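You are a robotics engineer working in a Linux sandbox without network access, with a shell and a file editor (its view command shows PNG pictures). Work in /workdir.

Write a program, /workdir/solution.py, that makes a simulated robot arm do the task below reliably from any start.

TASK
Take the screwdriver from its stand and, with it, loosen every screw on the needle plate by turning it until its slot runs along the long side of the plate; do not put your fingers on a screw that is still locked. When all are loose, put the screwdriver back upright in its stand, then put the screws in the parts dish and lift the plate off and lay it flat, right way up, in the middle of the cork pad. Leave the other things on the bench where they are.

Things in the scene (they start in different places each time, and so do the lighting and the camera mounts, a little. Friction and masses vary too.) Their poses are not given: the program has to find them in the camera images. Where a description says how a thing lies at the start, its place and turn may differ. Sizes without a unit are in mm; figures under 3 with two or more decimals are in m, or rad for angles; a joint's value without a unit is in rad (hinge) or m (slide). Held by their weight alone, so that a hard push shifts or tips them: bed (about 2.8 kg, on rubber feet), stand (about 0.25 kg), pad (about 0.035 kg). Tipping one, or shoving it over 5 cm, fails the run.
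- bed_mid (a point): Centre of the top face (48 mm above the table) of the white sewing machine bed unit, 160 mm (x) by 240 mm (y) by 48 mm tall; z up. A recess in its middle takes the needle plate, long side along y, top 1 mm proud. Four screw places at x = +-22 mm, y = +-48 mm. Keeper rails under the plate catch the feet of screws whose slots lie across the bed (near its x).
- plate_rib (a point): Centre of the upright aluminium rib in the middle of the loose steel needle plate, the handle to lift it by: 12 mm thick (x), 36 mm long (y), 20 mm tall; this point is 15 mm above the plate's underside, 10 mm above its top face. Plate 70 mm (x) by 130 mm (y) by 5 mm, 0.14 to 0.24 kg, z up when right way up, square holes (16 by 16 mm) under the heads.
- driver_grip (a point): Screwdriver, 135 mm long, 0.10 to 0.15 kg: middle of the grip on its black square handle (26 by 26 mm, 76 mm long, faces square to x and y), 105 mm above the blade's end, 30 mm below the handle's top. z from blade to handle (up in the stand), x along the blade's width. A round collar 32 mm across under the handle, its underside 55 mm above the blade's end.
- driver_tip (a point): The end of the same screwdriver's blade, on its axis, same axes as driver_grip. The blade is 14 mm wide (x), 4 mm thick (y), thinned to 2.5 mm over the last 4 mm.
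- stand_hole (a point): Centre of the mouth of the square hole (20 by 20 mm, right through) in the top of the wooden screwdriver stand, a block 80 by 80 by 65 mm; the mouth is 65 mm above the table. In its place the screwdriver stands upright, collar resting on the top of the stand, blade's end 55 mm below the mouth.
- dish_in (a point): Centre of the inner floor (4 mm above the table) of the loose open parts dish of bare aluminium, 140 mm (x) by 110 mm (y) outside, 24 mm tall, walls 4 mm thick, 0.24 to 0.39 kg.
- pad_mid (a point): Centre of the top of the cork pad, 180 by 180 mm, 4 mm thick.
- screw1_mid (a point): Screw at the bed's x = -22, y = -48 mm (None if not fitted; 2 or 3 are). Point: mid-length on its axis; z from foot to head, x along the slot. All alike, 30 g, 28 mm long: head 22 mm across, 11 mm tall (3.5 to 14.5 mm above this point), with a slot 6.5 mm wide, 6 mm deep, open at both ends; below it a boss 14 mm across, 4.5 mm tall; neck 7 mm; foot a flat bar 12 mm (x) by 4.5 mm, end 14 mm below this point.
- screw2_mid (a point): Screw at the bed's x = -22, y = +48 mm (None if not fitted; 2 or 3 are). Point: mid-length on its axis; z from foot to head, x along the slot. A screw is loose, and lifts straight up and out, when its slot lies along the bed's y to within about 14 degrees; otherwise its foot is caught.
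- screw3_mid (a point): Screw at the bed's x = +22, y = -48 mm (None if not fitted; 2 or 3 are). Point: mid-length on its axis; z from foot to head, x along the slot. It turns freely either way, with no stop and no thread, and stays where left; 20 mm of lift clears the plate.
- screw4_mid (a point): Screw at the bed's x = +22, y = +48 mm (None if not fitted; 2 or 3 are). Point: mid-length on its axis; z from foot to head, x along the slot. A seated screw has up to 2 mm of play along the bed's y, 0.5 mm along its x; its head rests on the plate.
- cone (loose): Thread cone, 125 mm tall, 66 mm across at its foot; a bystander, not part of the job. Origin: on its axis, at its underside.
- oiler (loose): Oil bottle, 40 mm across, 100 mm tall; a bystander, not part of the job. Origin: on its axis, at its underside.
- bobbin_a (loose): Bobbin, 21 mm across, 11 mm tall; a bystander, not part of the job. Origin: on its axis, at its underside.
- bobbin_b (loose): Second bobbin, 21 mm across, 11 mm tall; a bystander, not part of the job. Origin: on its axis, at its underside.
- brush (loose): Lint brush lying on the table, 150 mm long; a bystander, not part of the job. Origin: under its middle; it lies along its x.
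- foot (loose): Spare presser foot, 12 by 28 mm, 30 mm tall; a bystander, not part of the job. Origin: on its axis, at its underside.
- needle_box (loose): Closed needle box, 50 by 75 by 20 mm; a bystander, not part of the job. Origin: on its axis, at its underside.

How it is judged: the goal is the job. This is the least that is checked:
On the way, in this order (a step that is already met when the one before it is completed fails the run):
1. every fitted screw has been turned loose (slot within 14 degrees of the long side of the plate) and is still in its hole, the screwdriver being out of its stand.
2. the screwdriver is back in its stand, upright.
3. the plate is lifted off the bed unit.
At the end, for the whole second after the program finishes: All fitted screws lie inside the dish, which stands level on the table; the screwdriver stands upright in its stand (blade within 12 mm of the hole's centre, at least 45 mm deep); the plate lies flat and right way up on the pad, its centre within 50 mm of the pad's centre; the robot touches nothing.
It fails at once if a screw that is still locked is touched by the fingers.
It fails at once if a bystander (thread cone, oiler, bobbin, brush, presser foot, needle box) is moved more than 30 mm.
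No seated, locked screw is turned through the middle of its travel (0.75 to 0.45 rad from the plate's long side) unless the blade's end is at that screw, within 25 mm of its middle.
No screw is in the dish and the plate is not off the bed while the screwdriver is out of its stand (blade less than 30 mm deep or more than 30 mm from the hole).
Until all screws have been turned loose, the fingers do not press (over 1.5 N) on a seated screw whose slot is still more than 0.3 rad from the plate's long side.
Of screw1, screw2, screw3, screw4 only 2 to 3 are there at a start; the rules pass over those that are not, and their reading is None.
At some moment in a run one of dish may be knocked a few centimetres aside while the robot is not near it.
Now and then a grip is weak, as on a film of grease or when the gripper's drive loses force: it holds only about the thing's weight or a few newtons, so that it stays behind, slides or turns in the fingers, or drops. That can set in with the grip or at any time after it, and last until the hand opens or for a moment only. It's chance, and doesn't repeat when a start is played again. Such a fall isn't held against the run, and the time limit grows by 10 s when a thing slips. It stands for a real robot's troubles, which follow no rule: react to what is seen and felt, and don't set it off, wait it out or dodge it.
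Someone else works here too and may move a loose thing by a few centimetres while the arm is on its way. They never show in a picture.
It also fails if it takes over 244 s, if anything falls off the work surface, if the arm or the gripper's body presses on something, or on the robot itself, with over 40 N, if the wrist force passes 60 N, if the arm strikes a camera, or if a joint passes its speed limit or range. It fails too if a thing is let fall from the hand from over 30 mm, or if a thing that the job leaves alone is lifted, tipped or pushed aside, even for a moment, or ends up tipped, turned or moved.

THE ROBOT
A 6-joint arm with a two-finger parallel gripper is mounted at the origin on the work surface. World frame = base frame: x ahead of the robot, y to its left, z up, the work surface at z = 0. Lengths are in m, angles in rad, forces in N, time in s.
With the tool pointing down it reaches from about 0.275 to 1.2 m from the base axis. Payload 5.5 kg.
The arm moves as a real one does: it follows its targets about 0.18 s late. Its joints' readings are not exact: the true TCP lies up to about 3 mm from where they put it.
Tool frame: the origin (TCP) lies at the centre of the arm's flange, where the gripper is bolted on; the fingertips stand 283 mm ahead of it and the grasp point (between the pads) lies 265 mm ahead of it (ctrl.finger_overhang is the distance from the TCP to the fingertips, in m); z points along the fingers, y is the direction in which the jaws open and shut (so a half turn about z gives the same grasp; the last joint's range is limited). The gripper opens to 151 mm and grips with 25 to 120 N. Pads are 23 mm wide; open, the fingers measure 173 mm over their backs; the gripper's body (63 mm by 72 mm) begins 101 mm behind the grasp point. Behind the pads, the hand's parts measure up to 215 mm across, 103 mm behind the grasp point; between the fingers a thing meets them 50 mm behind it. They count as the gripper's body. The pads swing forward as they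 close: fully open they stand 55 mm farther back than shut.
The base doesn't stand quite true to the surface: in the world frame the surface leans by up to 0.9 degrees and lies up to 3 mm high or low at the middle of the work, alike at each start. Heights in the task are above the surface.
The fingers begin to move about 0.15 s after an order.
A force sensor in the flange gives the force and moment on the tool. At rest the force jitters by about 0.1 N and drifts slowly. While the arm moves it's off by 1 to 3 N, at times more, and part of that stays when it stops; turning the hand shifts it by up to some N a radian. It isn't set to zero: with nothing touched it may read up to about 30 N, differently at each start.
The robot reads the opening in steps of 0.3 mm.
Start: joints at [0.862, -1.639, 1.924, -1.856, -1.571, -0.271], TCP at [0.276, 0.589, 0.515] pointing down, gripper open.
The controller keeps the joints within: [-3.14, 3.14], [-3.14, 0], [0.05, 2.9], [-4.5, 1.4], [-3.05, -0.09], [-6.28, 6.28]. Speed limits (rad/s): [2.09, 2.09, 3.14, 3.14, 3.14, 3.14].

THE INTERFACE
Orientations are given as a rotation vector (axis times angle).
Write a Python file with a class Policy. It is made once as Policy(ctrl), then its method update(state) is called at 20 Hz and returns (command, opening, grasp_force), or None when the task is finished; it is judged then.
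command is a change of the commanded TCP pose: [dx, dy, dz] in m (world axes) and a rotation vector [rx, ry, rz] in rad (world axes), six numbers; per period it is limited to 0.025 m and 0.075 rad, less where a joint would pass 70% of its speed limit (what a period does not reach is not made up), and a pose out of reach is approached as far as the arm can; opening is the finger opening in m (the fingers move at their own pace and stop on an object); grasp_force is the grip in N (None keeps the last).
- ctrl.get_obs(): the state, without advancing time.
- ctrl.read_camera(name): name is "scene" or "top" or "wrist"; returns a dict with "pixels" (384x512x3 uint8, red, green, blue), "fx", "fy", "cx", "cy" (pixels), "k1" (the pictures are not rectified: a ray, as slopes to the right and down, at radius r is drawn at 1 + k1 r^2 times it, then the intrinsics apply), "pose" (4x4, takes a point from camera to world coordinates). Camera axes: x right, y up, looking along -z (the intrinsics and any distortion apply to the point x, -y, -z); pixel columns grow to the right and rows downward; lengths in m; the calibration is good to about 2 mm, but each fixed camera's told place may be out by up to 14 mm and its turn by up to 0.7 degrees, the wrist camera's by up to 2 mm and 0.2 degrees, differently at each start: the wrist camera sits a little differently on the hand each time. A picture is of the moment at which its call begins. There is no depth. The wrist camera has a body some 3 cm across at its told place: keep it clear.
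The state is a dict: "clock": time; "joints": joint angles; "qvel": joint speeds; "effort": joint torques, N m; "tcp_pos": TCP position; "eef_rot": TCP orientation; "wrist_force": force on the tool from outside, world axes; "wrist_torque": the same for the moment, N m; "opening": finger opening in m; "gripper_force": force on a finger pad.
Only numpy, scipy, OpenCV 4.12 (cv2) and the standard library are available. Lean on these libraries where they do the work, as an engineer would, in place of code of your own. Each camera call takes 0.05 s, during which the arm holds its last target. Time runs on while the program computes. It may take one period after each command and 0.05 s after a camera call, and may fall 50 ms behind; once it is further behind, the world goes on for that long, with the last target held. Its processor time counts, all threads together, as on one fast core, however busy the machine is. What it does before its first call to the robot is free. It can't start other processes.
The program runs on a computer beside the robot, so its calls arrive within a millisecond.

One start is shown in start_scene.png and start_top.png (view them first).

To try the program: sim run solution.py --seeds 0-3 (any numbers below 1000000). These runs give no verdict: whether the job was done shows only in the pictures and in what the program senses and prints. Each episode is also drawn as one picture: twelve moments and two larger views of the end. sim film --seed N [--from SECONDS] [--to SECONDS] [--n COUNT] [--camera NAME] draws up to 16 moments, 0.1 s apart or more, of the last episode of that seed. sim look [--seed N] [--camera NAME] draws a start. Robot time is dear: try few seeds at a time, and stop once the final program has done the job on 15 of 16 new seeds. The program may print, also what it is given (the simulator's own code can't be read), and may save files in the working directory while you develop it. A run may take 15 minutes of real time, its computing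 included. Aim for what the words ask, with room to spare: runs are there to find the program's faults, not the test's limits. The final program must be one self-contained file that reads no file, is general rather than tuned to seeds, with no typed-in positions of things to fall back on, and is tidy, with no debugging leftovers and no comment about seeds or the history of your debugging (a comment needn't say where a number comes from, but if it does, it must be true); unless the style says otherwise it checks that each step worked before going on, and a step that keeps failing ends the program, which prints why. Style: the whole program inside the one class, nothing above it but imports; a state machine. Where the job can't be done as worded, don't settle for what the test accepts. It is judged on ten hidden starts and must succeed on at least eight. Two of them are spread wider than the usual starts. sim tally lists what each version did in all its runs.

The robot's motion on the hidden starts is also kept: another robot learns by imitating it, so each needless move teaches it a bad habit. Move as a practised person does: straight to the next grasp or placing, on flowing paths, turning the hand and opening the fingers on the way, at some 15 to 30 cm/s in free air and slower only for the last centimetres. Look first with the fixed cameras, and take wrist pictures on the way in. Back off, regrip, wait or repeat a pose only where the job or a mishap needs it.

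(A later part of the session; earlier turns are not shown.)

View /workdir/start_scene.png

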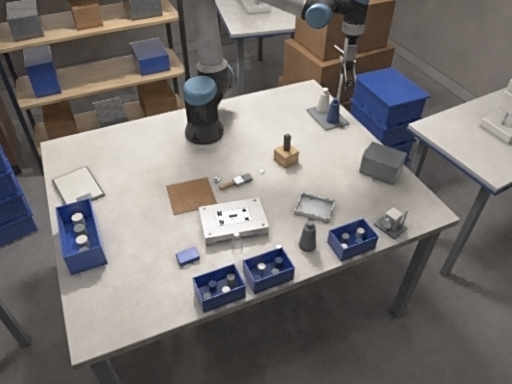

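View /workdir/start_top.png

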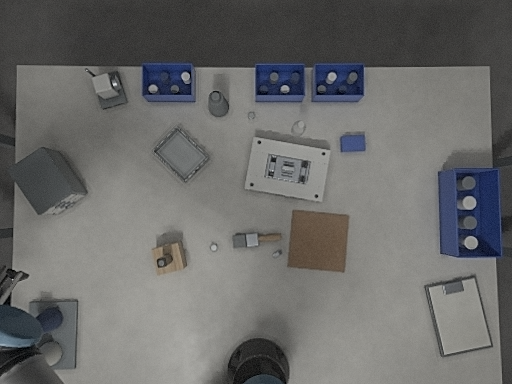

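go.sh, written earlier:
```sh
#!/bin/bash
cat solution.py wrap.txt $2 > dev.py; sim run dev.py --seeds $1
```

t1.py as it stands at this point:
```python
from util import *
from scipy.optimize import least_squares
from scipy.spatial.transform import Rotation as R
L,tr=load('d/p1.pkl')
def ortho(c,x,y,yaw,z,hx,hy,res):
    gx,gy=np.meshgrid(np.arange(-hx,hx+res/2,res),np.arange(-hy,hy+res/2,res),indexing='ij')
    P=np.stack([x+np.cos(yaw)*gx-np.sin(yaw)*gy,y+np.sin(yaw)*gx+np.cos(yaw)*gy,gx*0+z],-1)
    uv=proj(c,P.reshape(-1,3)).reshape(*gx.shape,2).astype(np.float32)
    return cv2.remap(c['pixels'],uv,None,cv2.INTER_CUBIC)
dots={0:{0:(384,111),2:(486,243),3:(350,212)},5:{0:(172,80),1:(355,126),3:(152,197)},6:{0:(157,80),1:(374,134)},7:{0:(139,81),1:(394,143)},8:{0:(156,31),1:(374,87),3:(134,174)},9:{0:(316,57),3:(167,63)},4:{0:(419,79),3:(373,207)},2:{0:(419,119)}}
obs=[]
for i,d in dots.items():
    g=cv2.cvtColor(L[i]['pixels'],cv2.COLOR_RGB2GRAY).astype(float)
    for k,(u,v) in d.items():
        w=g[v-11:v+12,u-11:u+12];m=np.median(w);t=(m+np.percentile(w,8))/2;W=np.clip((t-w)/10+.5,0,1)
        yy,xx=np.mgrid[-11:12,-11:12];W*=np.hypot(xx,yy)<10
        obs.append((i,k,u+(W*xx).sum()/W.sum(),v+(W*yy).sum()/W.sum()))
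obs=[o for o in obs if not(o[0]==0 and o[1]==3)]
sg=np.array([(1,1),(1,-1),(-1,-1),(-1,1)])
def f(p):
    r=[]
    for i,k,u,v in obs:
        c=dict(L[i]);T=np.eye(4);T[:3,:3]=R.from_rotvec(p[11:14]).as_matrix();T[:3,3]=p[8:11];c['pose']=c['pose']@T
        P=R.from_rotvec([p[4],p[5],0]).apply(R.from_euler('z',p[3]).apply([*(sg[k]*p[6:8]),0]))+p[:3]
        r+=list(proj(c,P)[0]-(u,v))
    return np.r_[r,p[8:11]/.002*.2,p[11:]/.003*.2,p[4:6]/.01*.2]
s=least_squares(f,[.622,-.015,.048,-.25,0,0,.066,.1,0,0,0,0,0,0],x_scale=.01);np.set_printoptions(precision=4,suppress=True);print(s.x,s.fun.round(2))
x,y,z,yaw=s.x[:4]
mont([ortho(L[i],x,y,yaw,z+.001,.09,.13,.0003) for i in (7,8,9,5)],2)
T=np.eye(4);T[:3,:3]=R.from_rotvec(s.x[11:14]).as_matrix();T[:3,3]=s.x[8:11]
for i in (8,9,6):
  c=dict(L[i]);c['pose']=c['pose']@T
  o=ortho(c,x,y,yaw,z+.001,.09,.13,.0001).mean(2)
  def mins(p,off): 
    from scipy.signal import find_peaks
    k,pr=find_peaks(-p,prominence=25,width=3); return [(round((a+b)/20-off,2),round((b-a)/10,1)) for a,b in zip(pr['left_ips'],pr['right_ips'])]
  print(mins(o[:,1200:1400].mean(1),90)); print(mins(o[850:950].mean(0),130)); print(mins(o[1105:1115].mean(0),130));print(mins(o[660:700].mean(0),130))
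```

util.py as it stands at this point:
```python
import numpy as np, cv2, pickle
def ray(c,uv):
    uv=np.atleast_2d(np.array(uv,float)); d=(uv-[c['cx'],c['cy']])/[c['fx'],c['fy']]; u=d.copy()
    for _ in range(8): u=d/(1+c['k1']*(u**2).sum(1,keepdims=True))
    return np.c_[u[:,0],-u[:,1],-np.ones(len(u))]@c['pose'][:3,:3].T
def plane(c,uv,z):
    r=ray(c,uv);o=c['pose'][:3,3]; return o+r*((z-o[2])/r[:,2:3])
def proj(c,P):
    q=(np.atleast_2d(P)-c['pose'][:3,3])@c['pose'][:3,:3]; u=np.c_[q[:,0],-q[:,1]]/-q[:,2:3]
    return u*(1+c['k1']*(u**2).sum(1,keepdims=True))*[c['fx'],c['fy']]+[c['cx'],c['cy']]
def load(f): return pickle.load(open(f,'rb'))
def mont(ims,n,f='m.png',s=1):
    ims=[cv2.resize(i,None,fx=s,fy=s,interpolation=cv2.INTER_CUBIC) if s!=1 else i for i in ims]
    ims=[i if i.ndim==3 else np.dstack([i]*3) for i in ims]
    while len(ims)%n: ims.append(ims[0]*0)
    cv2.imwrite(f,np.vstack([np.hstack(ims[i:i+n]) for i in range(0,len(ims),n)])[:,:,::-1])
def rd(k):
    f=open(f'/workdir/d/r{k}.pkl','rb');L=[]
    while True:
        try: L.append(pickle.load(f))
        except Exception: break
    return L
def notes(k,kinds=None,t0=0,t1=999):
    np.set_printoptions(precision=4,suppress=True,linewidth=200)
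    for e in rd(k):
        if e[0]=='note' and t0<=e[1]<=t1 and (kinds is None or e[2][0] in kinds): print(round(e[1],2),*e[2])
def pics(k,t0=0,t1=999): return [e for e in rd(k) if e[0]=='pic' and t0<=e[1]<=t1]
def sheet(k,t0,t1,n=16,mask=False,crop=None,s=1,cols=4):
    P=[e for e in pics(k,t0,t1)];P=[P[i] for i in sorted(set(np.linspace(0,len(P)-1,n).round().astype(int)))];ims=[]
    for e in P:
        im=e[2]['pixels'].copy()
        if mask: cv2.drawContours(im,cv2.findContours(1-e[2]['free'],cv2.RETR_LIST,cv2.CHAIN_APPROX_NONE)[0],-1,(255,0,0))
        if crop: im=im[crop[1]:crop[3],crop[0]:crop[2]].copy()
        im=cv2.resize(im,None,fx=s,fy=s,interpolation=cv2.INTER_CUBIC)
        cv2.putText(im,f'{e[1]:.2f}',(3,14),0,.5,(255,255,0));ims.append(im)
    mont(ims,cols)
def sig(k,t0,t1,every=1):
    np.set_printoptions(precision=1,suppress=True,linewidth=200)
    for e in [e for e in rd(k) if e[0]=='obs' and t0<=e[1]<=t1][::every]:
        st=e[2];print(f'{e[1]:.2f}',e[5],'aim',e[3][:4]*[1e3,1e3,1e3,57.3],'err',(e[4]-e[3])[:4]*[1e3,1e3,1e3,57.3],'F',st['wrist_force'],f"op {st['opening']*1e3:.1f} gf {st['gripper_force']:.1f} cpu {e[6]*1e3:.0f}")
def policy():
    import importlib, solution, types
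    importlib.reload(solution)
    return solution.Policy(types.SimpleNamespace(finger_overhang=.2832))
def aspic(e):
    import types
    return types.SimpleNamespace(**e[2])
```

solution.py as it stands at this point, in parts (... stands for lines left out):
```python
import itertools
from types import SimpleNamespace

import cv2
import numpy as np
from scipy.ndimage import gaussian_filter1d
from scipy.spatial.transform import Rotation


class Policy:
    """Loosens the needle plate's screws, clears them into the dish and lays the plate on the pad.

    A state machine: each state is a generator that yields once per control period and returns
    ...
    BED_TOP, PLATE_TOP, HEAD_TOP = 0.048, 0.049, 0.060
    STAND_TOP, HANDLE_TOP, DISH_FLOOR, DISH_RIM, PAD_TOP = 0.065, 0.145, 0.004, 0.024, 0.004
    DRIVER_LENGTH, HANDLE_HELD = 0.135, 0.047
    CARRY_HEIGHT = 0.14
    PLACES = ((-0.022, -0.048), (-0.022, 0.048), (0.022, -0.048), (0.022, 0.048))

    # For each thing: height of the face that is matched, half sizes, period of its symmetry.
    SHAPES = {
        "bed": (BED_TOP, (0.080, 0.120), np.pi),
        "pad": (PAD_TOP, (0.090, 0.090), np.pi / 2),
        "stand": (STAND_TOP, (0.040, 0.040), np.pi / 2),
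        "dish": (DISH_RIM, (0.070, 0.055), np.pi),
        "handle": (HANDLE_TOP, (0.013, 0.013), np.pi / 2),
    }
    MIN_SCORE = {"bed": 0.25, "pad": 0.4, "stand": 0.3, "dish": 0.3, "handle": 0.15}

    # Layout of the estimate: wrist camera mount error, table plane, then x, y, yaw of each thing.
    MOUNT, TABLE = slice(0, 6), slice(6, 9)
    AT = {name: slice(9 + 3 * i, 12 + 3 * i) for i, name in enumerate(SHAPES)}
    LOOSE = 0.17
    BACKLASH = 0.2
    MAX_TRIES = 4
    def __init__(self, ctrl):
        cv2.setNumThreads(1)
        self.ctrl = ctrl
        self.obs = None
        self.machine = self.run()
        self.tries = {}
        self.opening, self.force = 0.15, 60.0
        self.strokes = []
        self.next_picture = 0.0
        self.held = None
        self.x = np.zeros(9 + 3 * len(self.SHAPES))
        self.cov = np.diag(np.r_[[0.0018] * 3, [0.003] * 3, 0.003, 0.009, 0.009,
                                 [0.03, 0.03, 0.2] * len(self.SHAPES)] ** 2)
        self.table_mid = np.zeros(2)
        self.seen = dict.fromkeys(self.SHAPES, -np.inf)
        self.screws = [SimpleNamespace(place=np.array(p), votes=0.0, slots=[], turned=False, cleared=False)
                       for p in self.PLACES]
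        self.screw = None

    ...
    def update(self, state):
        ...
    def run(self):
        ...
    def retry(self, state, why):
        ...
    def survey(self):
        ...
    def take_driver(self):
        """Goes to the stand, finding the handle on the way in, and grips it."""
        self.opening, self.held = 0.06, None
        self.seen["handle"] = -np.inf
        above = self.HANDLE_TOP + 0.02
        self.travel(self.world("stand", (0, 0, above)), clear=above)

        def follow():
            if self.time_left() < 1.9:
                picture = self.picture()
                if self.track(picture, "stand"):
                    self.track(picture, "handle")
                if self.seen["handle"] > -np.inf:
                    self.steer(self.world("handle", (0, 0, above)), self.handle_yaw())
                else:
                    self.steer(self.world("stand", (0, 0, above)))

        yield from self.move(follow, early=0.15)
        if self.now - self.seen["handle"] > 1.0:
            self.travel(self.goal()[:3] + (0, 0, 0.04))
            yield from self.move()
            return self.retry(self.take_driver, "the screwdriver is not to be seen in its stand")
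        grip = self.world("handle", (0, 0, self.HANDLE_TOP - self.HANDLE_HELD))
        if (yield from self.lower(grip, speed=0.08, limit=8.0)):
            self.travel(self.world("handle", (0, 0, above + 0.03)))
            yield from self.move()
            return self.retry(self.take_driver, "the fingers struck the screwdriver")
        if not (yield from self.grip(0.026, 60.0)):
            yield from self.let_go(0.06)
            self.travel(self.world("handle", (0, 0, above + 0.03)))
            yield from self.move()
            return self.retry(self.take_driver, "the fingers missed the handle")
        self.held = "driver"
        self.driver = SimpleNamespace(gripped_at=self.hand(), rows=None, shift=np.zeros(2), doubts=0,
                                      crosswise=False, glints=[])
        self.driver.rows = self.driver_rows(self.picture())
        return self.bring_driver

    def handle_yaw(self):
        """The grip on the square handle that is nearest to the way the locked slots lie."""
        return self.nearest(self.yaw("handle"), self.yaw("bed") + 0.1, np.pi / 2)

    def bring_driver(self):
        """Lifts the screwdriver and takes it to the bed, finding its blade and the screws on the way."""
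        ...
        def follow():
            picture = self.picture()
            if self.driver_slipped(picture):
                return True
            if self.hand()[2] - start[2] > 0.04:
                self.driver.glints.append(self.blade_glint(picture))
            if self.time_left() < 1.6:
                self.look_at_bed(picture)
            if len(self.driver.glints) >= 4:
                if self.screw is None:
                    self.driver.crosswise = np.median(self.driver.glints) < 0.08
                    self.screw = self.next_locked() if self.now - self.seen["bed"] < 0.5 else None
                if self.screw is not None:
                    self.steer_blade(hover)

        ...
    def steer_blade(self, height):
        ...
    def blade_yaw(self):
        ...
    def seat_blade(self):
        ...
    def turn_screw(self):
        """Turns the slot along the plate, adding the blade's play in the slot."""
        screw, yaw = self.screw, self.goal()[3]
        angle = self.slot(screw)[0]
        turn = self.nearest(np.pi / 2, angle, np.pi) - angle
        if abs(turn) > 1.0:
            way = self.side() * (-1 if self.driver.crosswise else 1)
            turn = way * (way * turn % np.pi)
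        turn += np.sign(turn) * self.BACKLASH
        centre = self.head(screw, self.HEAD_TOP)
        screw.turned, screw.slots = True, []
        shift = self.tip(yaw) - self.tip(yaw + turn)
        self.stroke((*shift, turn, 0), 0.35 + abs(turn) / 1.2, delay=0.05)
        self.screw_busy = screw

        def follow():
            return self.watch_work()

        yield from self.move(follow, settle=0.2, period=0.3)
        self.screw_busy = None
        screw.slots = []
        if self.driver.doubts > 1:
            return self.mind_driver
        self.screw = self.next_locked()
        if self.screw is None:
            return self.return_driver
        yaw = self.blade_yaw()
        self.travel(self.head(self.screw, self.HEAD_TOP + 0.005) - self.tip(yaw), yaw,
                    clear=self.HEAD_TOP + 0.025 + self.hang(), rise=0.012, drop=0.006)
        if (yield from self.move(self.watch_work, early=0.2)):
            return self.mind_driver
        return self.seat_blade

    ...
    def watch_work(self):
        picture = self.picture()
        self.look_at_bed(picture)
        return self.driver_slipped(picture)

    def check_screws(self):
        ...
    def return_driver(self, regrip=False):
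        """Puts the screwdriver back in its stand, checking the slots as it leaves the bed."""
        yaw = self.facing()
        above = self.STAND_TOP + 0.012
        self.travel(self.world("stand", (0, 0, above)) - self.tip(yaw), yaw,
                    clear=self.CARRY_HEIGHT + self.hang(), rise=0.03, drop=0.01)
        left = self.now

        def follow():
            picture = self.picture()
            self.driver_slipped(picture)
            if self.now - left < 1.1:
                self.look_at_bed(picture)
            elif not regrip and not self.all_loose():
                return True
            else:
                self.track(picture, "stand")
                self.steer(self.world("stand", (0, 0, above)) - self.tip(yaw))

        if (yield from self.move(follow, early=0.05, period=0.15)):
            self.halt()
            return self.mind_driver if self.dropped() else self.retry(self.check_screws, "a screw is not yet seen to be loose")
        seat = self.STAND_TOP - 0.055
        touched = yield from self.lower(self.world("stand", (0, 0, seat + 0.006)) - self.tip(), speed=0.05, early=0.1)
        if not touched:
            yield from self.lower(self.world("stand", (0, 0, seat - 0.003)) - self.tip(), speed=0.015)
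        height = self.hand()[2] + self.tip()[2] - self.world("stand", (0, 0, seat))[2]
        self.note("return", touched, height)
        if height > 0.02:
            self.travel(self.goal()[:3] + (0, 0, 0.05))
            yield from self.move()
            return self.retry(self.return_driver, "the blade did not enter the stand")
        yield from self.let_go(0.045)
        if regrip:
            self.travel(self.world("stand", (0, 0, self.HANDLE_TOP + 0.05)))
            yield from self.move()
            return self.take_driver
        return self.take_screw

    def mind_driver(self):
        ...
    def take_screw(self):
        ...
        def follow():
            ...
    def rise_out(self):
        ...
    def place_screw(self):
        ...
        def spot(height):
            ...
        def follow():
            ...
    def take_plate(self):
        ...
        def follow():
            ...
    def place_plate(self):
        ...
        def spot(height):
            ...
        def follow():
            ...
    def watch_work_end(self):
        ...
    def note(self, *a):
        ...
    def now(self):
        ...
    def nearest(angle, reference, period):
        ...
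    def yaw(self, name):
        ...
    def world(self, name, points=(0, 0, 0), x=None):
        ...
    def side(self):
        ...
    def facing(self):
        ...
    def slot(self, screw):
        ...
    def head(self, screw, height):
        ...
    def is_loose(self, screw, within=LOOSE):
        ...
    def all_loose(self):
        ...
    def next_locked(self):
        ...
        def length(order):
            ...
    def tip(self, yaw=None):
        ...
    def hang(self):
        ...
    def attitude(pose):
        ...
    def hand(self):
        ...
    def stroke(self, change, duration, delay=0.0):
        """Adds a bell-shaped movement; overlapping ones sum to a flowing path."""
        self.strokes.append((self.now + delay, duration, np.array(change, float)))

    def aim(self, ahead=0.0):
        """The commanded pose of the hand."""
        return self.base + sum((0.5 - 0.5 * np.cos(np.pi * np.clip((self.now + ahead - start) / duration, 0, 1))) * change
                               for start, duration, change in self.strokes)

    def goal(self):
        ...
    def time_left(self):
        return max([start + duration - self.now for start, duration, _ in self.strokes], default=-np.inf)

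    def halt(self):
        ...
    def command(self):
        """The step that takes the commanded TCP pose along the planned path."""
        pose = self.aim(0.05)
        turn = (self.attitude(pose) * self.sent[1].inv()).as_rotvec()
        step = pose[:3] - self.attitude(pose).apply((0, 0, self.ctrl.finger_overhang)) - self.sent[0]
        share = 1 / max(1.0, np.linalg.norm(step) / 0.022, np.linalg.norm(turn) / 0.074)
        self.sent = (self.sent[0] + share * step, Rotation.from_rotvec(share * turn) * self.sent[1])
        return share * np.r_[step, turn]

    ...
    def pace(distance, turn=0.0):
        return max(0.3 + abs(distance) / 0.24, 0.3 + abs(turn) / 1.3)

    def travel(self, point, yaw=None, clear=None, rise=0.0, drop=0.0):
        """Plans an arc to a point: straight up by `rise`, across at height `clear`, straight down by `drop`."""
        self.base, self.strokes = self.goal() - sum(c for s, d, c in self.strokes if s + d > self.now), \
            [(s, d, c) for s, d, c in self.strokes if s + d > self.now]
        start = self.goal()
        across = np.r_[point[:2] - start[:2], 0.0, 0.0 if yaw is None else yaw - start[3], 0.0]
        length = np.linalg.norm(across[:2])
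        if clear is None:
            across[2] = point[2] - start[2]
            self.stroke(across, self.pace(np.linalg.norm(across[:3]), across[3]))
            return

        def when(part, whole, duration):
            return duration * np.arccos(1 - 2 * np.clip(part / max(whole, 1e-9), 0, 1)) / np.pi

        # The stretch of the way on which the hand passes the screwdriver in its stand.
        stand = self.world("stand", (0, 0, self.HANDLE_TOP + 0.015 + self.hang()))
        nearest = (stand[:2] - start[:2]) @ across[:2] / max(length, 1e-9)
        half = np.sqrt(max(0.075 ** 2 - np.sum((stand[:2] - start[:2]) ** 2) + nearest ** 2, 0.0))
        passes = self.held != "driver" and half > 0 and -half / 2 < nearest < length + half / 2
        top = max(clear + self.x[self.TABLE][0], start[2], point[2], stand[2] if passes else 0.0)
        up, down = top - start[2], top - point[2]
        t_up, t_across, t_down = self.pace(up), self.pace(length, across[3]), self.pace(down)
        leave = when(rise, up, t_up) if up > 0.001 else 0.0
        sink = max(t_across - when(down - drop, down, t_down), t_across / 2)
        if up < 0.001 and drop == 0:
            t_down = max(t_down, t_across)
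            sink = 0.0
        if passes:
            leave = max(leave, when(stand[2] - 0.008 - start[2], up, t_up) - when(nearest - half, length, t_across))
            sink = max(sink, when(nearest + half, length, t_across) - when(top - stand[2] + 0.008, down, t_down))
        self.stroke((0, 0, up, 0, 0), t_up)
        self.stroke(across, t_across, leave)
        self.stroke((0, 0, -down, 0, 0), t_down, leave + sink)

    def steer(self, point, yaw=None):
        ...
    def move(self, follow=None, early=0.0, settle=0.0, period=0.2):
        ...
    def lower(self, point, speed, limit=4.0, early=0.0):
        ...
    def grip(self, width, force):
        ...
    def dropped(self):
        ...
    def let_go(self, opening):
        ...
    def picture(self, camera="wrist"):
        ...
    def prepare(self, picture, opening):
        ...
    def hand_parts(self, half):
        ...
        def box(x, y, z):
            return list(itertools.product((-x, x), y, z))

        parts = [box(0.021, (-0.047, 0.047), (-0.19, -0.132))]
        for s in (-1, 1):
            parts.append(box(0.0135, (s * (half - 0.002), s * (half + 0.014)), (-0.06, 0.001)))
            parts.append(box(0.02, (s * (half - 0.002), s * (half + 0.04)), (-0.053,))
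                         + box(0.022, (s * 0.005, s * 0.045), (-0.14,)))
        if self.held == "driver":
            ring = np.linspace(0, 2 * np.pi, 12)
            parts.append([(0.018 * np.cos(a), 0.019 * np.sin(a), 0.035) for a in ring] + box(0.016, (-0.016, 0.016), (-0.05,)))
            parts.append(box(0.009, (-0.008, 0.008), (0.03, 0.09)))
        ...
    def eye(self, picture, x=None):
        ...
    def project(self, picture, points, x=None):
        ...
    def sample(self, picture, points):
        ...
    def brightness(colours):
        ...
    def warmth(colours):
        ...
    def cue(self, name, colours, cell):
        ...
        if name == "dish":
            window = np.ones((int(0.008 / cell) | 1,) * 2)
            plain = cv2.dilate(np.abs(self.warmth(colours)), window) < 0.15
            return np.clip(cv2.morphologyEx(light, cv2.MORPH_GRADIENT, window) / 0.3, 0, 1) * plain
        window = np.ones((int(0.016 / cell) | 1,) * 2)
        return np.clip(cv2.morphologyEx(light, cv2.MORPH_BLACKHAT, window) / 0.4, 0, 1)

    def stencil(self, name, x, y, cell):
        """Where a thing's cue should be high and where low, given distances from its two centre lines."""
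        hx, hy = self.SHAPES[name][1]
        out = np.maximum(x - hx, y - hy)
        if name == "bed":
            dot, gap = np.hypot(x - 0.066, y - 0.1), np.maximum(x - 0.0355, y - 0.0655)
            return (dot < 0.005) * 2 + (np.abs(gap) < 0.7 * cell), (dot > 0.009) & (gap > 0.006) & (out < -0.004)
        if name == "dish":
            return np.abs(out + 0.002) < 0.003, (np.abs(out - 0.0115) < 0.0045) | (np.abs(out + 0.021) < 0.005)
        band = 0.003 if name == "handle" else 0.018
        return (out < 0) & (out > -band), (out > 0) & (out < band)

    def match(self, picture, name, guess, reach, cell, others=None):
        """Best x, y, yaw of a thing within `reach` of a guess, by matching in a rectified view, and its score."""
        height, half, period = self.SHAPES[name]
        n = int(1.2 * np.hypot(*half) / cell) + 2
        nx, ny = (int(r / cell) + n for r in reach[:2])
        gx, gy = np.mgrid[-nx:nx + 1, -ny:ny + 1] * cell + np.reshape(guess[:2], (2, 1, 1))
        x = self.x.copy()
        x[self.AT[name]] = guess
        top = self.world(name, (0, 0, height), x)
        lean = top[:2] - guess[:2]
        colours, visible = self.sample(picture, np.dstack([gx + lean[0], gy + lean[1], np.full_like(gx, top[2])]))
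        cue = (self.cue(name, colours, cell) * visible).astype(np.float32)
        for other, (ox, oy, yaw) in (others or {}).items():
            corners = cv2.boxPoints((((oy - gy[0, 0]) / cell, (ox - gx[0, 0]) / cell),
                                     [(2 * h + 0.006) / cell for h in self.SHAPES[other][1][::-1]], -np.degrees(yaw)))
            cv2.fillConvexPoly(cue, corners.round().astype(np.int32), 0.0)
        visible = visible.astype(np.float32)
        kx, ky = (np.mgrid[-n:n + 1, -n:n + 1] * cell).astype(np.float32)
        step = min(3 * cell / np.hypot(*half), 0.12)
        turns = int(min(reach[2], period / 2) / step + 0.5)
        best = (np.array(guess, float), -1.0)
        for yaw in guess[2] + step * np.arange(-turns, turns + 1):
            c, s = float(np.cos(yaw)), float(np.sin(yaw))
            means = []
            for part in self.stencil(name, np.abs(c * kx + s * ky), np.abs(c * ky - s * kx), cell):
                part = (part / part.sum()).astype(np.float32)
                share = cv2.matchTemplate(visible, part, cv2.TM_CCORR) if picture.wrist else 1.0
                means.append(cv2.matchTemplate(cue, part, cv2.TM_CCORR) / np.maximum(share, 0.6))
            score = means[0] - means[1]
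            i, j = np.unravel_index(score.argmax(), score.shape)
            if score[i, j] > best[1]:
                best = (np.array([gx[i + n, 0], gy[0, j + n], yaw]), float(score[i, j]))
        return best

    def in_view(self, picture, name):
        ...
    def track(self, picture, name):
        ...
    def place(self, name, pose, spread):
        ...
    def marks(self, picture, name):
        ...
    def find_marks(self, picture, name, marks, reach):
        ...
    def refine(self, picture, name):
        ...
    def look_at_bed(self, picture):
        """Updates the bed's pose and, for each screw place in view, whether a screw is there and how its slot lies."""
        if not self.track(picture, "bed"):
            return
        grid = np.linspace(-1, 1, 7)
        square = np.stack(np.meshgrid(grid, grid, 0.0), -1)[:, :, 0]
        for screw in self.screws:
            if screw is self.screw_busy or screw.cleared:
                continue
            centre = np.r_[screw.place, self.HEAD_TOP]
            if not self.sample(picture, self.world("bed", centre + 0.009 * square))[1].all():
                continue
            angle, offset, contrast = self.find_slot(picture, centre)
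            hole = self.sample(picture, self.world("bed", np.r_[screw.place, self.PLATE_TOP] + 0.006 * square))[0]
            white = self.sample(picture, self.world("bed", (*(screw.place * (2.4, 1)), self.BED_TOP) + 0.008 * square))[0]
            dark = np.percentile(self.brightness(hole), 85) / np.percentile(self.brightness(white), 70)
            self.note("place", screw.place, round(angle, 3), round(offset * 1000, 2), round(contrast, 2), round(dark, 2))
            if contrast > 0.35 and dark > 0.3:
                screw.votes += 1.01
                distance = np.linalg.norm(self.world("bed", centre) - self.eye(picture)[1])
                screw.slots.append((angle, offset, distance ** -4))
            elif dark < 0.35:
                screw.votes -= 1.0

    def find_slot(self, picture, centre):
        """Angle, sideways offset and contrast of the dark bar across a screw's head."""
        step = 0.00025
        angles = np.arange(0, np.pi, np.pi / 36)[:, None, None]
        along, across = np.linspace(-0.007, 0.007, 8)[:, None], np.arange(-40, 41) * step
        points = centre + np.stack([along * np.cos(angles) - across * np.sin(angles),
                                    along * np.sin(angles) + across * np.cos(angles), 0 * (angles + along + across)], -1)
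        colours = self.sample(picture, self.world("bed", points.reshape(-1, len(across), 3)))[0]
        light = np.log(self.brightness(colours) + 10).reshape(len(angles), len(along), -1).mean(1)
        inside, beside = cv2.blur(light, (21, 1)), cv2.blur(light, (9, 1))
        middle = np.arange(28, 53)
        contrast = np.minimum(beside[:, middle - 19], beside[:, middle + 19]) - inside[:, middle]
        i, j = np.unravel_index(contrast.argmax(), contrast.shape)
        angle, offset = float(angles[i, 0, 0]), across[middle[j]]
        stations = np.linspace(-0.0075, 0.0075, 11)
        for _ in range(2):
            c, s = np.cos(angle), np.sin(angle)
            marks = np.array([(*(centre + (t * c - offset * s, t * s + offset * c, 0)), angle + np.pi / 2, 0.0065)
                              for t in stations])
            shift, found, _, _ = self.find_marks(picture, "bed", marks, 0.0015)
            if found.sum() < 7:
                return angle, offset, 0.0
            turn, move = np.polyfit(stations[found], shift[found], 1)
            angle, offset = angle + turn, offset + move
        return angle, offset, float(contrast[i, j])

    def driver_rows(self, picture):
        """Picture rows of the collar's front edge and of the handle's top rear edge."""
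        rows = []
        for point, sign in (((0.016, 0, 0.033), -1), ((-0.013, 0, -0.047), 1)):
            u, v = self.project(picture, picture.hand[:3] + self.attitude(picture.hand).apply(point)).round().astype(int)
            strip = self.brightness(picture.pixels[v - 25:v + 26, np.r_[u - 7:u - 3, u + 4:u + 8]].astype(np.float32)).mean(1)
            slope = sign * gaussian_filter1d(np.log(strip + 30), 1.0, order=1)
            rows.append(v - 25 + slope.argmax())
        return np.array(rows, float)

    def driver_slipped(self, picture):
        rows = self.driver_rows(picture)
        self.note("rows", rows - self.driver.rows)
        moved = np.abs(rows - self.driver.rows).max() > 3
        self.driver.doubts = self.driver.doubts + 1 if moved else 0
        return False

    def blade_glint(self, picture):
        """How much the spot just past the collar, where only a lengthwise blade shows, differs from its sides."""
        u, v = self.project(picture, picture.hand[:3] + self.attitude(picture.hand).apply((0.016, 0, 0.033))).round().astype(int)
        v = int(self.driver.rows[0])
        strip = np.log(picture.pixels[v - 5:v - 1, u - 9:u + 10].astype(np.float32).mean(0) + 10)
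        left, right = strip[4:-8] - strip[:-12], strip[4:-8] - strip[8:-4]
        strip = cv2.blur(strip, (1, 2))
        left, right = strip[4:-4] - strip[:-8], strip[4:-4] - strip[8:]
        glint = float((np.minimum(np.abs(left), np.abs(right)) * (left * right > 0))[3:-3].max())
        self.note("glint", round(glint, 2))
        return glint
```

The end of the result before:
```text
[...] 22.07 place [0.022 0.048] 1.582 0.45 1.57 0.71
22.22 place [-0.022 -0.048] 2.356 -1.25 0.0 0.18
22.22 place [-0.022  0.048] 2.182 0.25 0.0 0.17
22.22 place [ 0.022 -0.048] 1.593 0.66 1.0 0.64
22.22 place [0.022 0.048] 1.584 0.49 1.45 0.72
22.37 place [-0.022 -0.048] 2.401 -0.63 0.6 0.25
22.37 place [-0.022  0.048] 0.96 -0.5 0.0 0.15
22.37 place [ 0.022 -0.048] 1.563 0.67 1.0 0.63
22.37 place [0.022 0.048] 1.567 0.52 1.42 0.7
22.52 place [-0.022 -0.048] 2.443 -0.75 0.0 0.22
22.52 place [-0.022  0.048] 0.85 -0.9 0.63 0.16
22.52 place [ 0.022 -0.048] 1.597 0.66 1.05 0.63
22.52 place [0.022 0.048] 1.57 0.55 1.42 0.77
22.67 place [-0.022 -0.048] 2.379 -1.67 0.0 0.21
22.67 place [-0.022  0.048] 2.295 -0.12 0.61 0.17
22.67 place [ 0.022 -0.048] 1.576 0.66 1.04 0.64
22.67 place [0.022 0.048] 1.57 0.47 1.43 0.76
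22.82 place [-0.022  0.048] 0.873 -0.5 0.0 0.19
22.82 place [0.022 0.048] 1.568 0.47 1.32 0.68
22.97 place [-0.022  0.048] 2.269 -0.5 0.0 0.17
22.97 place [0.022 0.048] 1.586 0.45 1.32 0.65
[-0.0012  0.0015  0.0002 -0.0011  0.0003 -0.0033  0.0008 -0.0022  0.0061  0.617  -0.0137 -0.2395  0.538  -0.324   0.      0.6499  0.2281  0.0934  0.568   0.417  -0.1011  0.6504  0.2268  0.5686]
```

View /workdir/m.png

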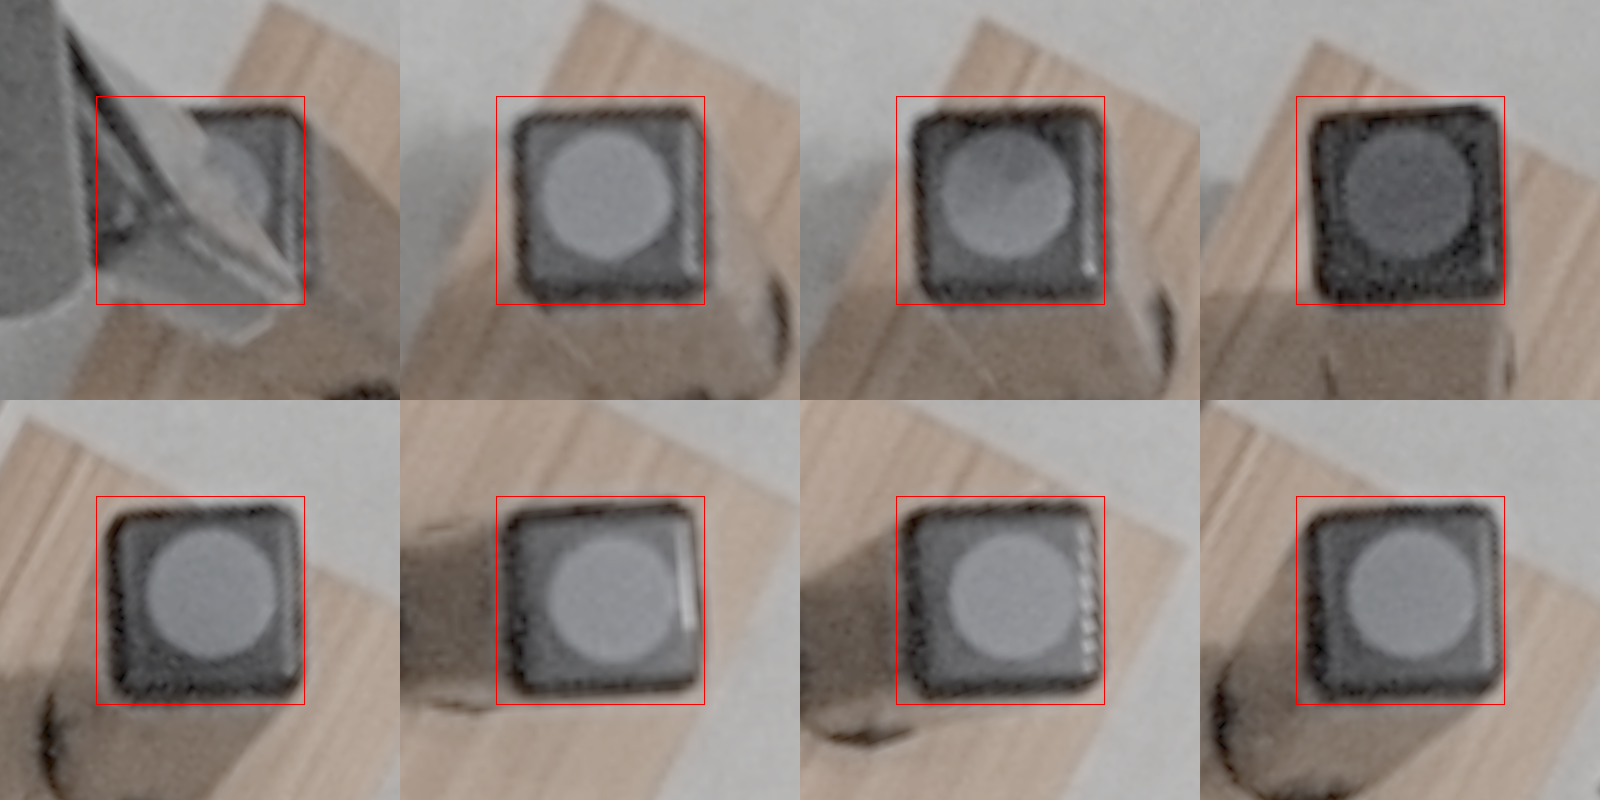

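```bash
cd /workdir; cat > ed.py <<'E'
def edit(pairs,f='solution.py'):
    s=open(f).read()
    for a,b in pairs:
        assert s.count(a)==1,(s.count(a),a)
        s=s.replace(a,b)
    open(f,'w').write(s)
def method(name,new,f='solution.py'):
    import re
    s=open(f).read()
    m=re.search(r'^    def '+name+r'\(.*?(?=^    def |^    @|^    # ---|\Z)',s,re.S|re.M); assert m,name
    s=s[:m.start()]+(new.strip('\n')+'\n\n' if new else '')+s[m.end():]
    open(f,'w').write(s.rstrip('\n')+'\n')
E
python3 - <<'E'
from ed import *
edit([('"handle": (HANDLE_TOP, (0.013, 0.013), np.pi / 2)','"handle": (HANDLE_TOP - 0.0015, (0.012, 0.012), np.pi / 2)'),
('''        self.strokes = []
        self.next_picture''','''        self.strokes, self.phase, self.sent_at = [], 0.0, 0.0
        self.next_picture'''),
('''        above = self.HANDLE_TOP + 0.02
        self.travel(self.world("stand", (0, 0, above)), clear=above)

        def follow():
            if self.time_left() < 1.9:
                picture = self.picture()
                if self.track(picture, "stand"):
                    self.track(picture, "handle")
                if self.seen["handle"] > -np.inf:
                    self.steer(self.world("handle", (0, 0, above)), self.handle_yaw())
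                else:
                    self.steer(self.world("stand", (0, 0, above)))

        yield from self.move(follow, early=0.15)
        if self.now - self.seen["handle"] > 1.0:
            self.travel(self.goal()[:3] + (0, 0, 0.04))
            yield from self.move()
            return''','''        above, lookout = self.HANDLE_TOP + 0.015, self.HANDLE_TOP + 0.06
        self.travel(self.world("stand", (0, 0, lookout)), self.yaw("bed") + 0.1, clear=lookout)

        def follow():
            if self.time_left() < 1.7:
                picture = self.picture()
                if self.track(picture, "stand"):
                    self.track(picture, "handle")
                if self.seen["handle"] > -np.inf:
                    yaw = self.nearest(self.yaw("handle"), self.goal()[3], np.pi / 2)
                    self.steer(self.world("handle", (0, 0, above)), yaw)
                else:
                    self.steer(self.world("stand", (0, 0, lookout)))

        yield from self.move(follow, early=0.1)
        if self.seen["handle"] == -np.inf:
            yield from self.move(follow, settle=0.5)
        if self.seen["handle"] == -np.inf:
            return'''),
('self.strokes.append((self.now + delay','self.strokes.append((self.phase + delay'),
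('np.clip((self.now + ahead - start)','np.clip((self.phase + ahead - start)'),
('[start + duration - self.now for','[start + duration - self.phase for'),
('''        pose = self.aim(0.05)
''','''        lapse, self.sent_at = np.clip(self.now - self.sent_at, 0.05, 0.1), self.now
        pose = self.aim(lapse)
'''),
('''        return share * np.r_[step, turn]''','''        self.phase += share * lapse
        return share * np.r_[step, turn]'''),
('0.3 + abs(turn) / 1.3)','0.3 + abs(turn) / 1.1)'),
('0.35 + abs(turn) / 1.2, delay','self.pace(0, turn), delay'),
('''        self.base, self.strokes = self.goal() - sum(c for s, d, c in self.strokes if s + d > self.now), \\
            [(s, d, c) for s, d, c in self.strokes if s + d > self.now]
        start = self.goal()
''','''        start = self.goal()
        self.strokes = [(s, d, c) for s, d, c in self.strokes if s + d > self.phase]
        self.base = start - sum(c for _, _, c in self.strokes)
'''),
('''        for yaw in guess[2] + step * np.arange(-turns, turns + 1):
            c, s = float(np.cos(yaw)), float(np.sin(yaw))
            means = []
            for part in self.stencil(name, np.abs(c * kx + s * ky), np.abs(c * ky - s * kx), cell):
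''','''        eye = self.eye(picture)[1]
        foot = (eye[:2] - top[:2]) * height / eye[2]
        for yaw in guess[2] + step * np.arange(-turns, turns + 1):
            c, s = float(np.cos(yaw)), float(np.sin(yaw))
            means = []
            for part in self.stencil(name, c * kx + s * ky, c * ky - s * kx, np.array([[c, s], [-s, c]]) @ foot, cell):
'''),
('''    def stencil(self, name, x, y, cell):
        """Where a thing's cue should be high and where low, given distances from its two centre lines."""
        hx, hy = self.SHAPES[name][1]
        out = np.maximum(x - hx, y - hy)
''','''    def stencil(self, name, x, y, foot, cell):
        """Where a thing's cue should be high and where low; `foot` is where its underside appears."""
        hx, hy = self.SHAPES[name][1]
        layers = np.linspace(0, 1, 4) if name == "stand" else [0.0]
        out = np.min([np.maximum(np.abs(x - k * foot[0]) - hx, np.abs(y - k * foot[1]) - hy) for k in layers], axis=0)
        x, y = np.abs(x), np.abs(y)
'''),
('n = int(1.2 * np.hypot(*half) / cell) + 2','n = int((1.9 if name == "stand" else 1.2) * np.hypot(*half) / cell) + 2'),
('rise=0.03, drop=0.01)\n        left','rise=0.05, drop=0.01)\n        left'),
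('self.now - left < 1.1','self.now - left < 1.2'),
('''            if not self.sample(picture, self.world("bed", centre + 0.009 * square))[1].all():
                continue
            angle, offset, contrast = self.find_slot(picture, centre)
''','''            shown = self.sample(picture, self.world("bed", centre + 0.009 * square))[1].mean()
            if shown < (0.55 if screw.turned else 1.0):
                continue
            angle, offset, contrast = self.find_slot(picture, centre)
'''),
('''            if contrast > 0.35 and dark > 0.3:
                screw.votes += 1.01''','''            if contrast > 0.35 and (dark > 0.3 or shown < 1):
                screw.votes += 1.01'''),
('distance ** -4))\n            elif dark < 0.35:','(shown / distance) ** 4))\n            elif dark < 0.35 and shown == 1:'),
('''        colours = self.sample(picture, self.world("bed", points.reshape(-1, len(across), 3)))[0]
        light = np.log(self.brightness(colours) + 10).reshape(len(angles), len(along), -1).mean(1)
''','''        colours, visible = self.sample(picture, self.world("bed", points.reshape(-1, len(across), 3)))
        light = np.log(self.brightness(colours) + 10).reshape(len(angles), len(along), -1)
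        weight = visible.reshape(light.shape)[..., 15:-15].all(2, keepdims=True)
        light = (light * weight).sum(1) / np.maximum(weight.sum(1), 4)
'''),
('if found.sum() < 7:','if found.sum() < 6:'),
("parts.append(box(0.009, (-0.008, 0.008), (0.03, 0.09)))","parts.append(box(0.008, (-0.008, 0.008), (0.03, 0.09)))"),
('self.driver.rows = self.driver_rows(self.picture())','self.driver.rows = self.driver_rows(self.picture(), None)'),
])
method('handle_yaw','')
method('driver_rows','''
    def driver_edges(self, picture, shift=(0.0, 0.0)):
        """Where the collar's front edge and the handle's top rear edge show, after a slide and a swing in the fingers."""
        slide, swing = shift
        points = Rotation.from_euler("y", swing).apply([(0.016, 0, 0.050 + slide), (-0.012, 0, -0.028 + slide)])
        return self.project(picture, picture.hand[:3] + self.attitude(picture.hand).apply(points - (0, 0, 0.018)))

    def driver_rows(self, picture, expected):
        """Picture rows of those two edges; a clear edge at the expected row is preferred to others."""
        rows = []
        for k, (u, v) in enumerate(self.driver_edges(picture).round().astype(int)):
            strip = picture.pixels[v - 35:v + 36, np.r_[u - 7:u - 3, u + 4:u + 8]].astype(np.float32).mean((1, 2))
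            slope = (2 * k - 1) * gaussian_filter1d(np.log(strip + 30), 1.0, order=1)
            usual = np.abs(np.arange(v - 35, v + 36) - (v if expected is None else expected[k])) < (7 if expected is None else 1.6)
            i = np.clip(np.argmax(slope * (1 + 2 * usual)), 1, 69)
            a, b, c = slope[i - 1:i + 2]
            rows.append(v - 35 + i + np.clip(0.5 * (a - c) / min(a - 2 * b + c, -1e-6), -1, 1))
        return np.array(rows)
''')
method('driver_slipped','''
    def driver_slipped(self, picture):
        """True once two pictures in a row show that the screwdriver has moved in the fingers."""
        driver = self.driver
        moved = self.driver_rows(picture, driver.rows) - driver.rows
        self.note("rows", moved)
        driver.doubts = driver.doubts + 1 if abs(moved[1]) > 2.5 or (abs(moved[0]) > 2.5 and abs(moved[1]) > 1) else 0
        if driver.doubts < 2:
            return False
        rows = self.driver_edges(picture)[:, 1] + moved
        driver.shift = least_squares(lambda shift: self.driver_edges(picture, shift)[:, 1] - rows, driver.shift,
                                     x_scale=(0.01, 0.1), max_nfev=10).x
        return True
''')
method('blade_glint','''
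    def blade_glint(self, picture):
        """How much the spot just past the collar, where only a lengthwise blade shows, differs from its sides."""
        u, v = int(round(self.driver_edges(picture)[0, 0])), int(round(self.driver.rows[0]))
        strip = cv2.blur(np.log(picture.pixels[v - 5:v - 1, u - 9:u + 10].mean(0) + 10), (1, 2))
        left, right = strip[4:-4] - strip[:-8], strip[4:-4] - strip[8:]
        glint = float((np.minimum(np.abs(left), np.abs(right)) * (left * right > 0))[3:-3].max())
        self.note("glint", round(glint, 2))
        return glint
''')
edit([('from scipy.spatial','from scipy.optimize import least_squares\nfrom scipy.spatial'),
('self.driver.crosswise = np.median(self.driver.glints) < 0.08','self.driver.crosswise = np.median(self.driver.glints) < 0.12\n                    self.note("blade", self.driver.gripped_at[3], self.yaw("stand"), np.array(self.driver.glints))')])
edit([("s._w('pic', p.time, dict(vars(p)), s.x.copy(), s.held, op); return p",
"d = dict(vars(p)); fn = f'/workdir/d/r{s._k}_{p.time:.2f}{camera}.pkl'; _pk.dump(d, open(fn, 'wb'))\n        s._w('pic', p.time, fn, s.x.copy(), s.held, op); return p")],'wrap.txt')
edit([("return [e for e in rd(k) if e[0]=='pic' and t0<=e[1]<=t1]","return [(*e[:2],load(e[2]),*e[3:]) for e in rd(k) if e[0]=='pic' and t0<=e[1]<=t1]")],'util.py')
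E
time ./go.sh 0-1
```

```text
seed 0: ran (37.78 s, 0.68 s of it while the program computed)
  peaks (forces smoothed over 0.04 s; joint_speed as a share of its limit): {'wrist_N': 17.55, 'joint_speed': 0.44}
  printed:
    log 1
    6.2 blade 0.6112 0.0934 [0.7675 0.276  0.1853 0.4672]
    6.4 blade 0.6112 0.0934 [0.7675 0.276  0.1853 0.4672 0.401 ]
    6.6 blade 0.6112 0.0933 [0.7675 0.276  0.1853 0.4672 0.401  0.5062]
    8.6 seat True 0.0056
    14.3 seat True 0.0055
    18.0 s: a screw is not yet seen to be loose
    23.8 return False -0.0002
    25.8 slot (np.float64(1.5562678649640846), array([-1.55626240e-04,  3.17976887e-05]))
    26.6 screw False
    27.3 s: the fingers missed a screw
    28.2 slot (np.float64(1.5638723401756118), array([ 2.08593465e-04, -2.03107703e-05]))
    29.0 screw False
    29.6 s: the fingers missed a screw
    30.5 slot (np.float64(1.5541174488175993), array([ 2.20216337e-04, -5.16558098e-05]))
    31.3 screw False
    31.9 s: the fingers missed a screw
    32.8 slot (np.float64(1.559280105673172), array([ 2.54702116e-04, -4.12500314e-05]))
    33.6 screw False
    34.2 s: the fingers missed a screw
    35.1 slot (np.float64(1.5521680886324003), array([ 2.47617554e-04, -6.48732994e-05]))
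    35.9 screw False
    Giving up in take_screw: the fingers missed a screw
    end 36.5 mount/table [-0.3  0.9  0.   0.6  2.6 -2.4  0.7 -3.4  9.6]
seed 1: ran (41.57 s, 0.67 s of it while the program computed)
  peaks (forces smoothed over 0.04 s; joint_speed as a share of its limit): {'wrist_N': 16.69, 'joint_speed': 0.44}; upsets: ['dish knocked at 34.6 s']
  printed:
    log 2
    5.0 blade 0.2498 0.2878 [0.3275 0.3653 0.359  0.5738]
    6.9 seat True 0.0051
    13.0 seat True 0.0062
    18.4 seat True 0.0063
    21.5 s: a screw is not yet seen to be loose
    27.6 return False -0.0003
    29.6 slot (np.float64(1.5612802971186135), array([-2.06193722e-04,  2.75935051e-05]))
    30.4 screw False
    31.0 s: the fingers missed a screw
    31.9 slot (np.float64(1.584616477513843), array([-8.72728849e-05, -1.69622046e-05]))
    32.7 screw False
    33.3 s: the fingers missed a screw
    34.2 slot (np.float64(1.5823558288945199), array([2.31016441e-04, 3.75546654e-05]))
    35.0 screw False
    35.6 s: the fingers missed a screw
    36.5 slot (np.float64(1.5757451153630786), array([2.25176051e-04, 1.56706561e-05]))
    37.4 screw False
    38.0 s: the fingers missed a screw
    38.9 slot (np.float64(1.5673193555346308), array([ 1.88715211e-04, -9.22725015e-06]))
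    39.7 screw False
    Giving up in take_screw: the fingers missed a screw
    end 40.3 mount/table [ 0.7  1.  -0.3 -0.1  0.6 -2.2  1.7 -1.5  6.1]
seed 0 drawn, picture: /workdir/pics/film_8_0.png
seed 1 drawn, picture: /workdir/pics/film_8_1.png
2 run

real	1m4.378s
user	0m0.037s
sys	0m0.007s
```

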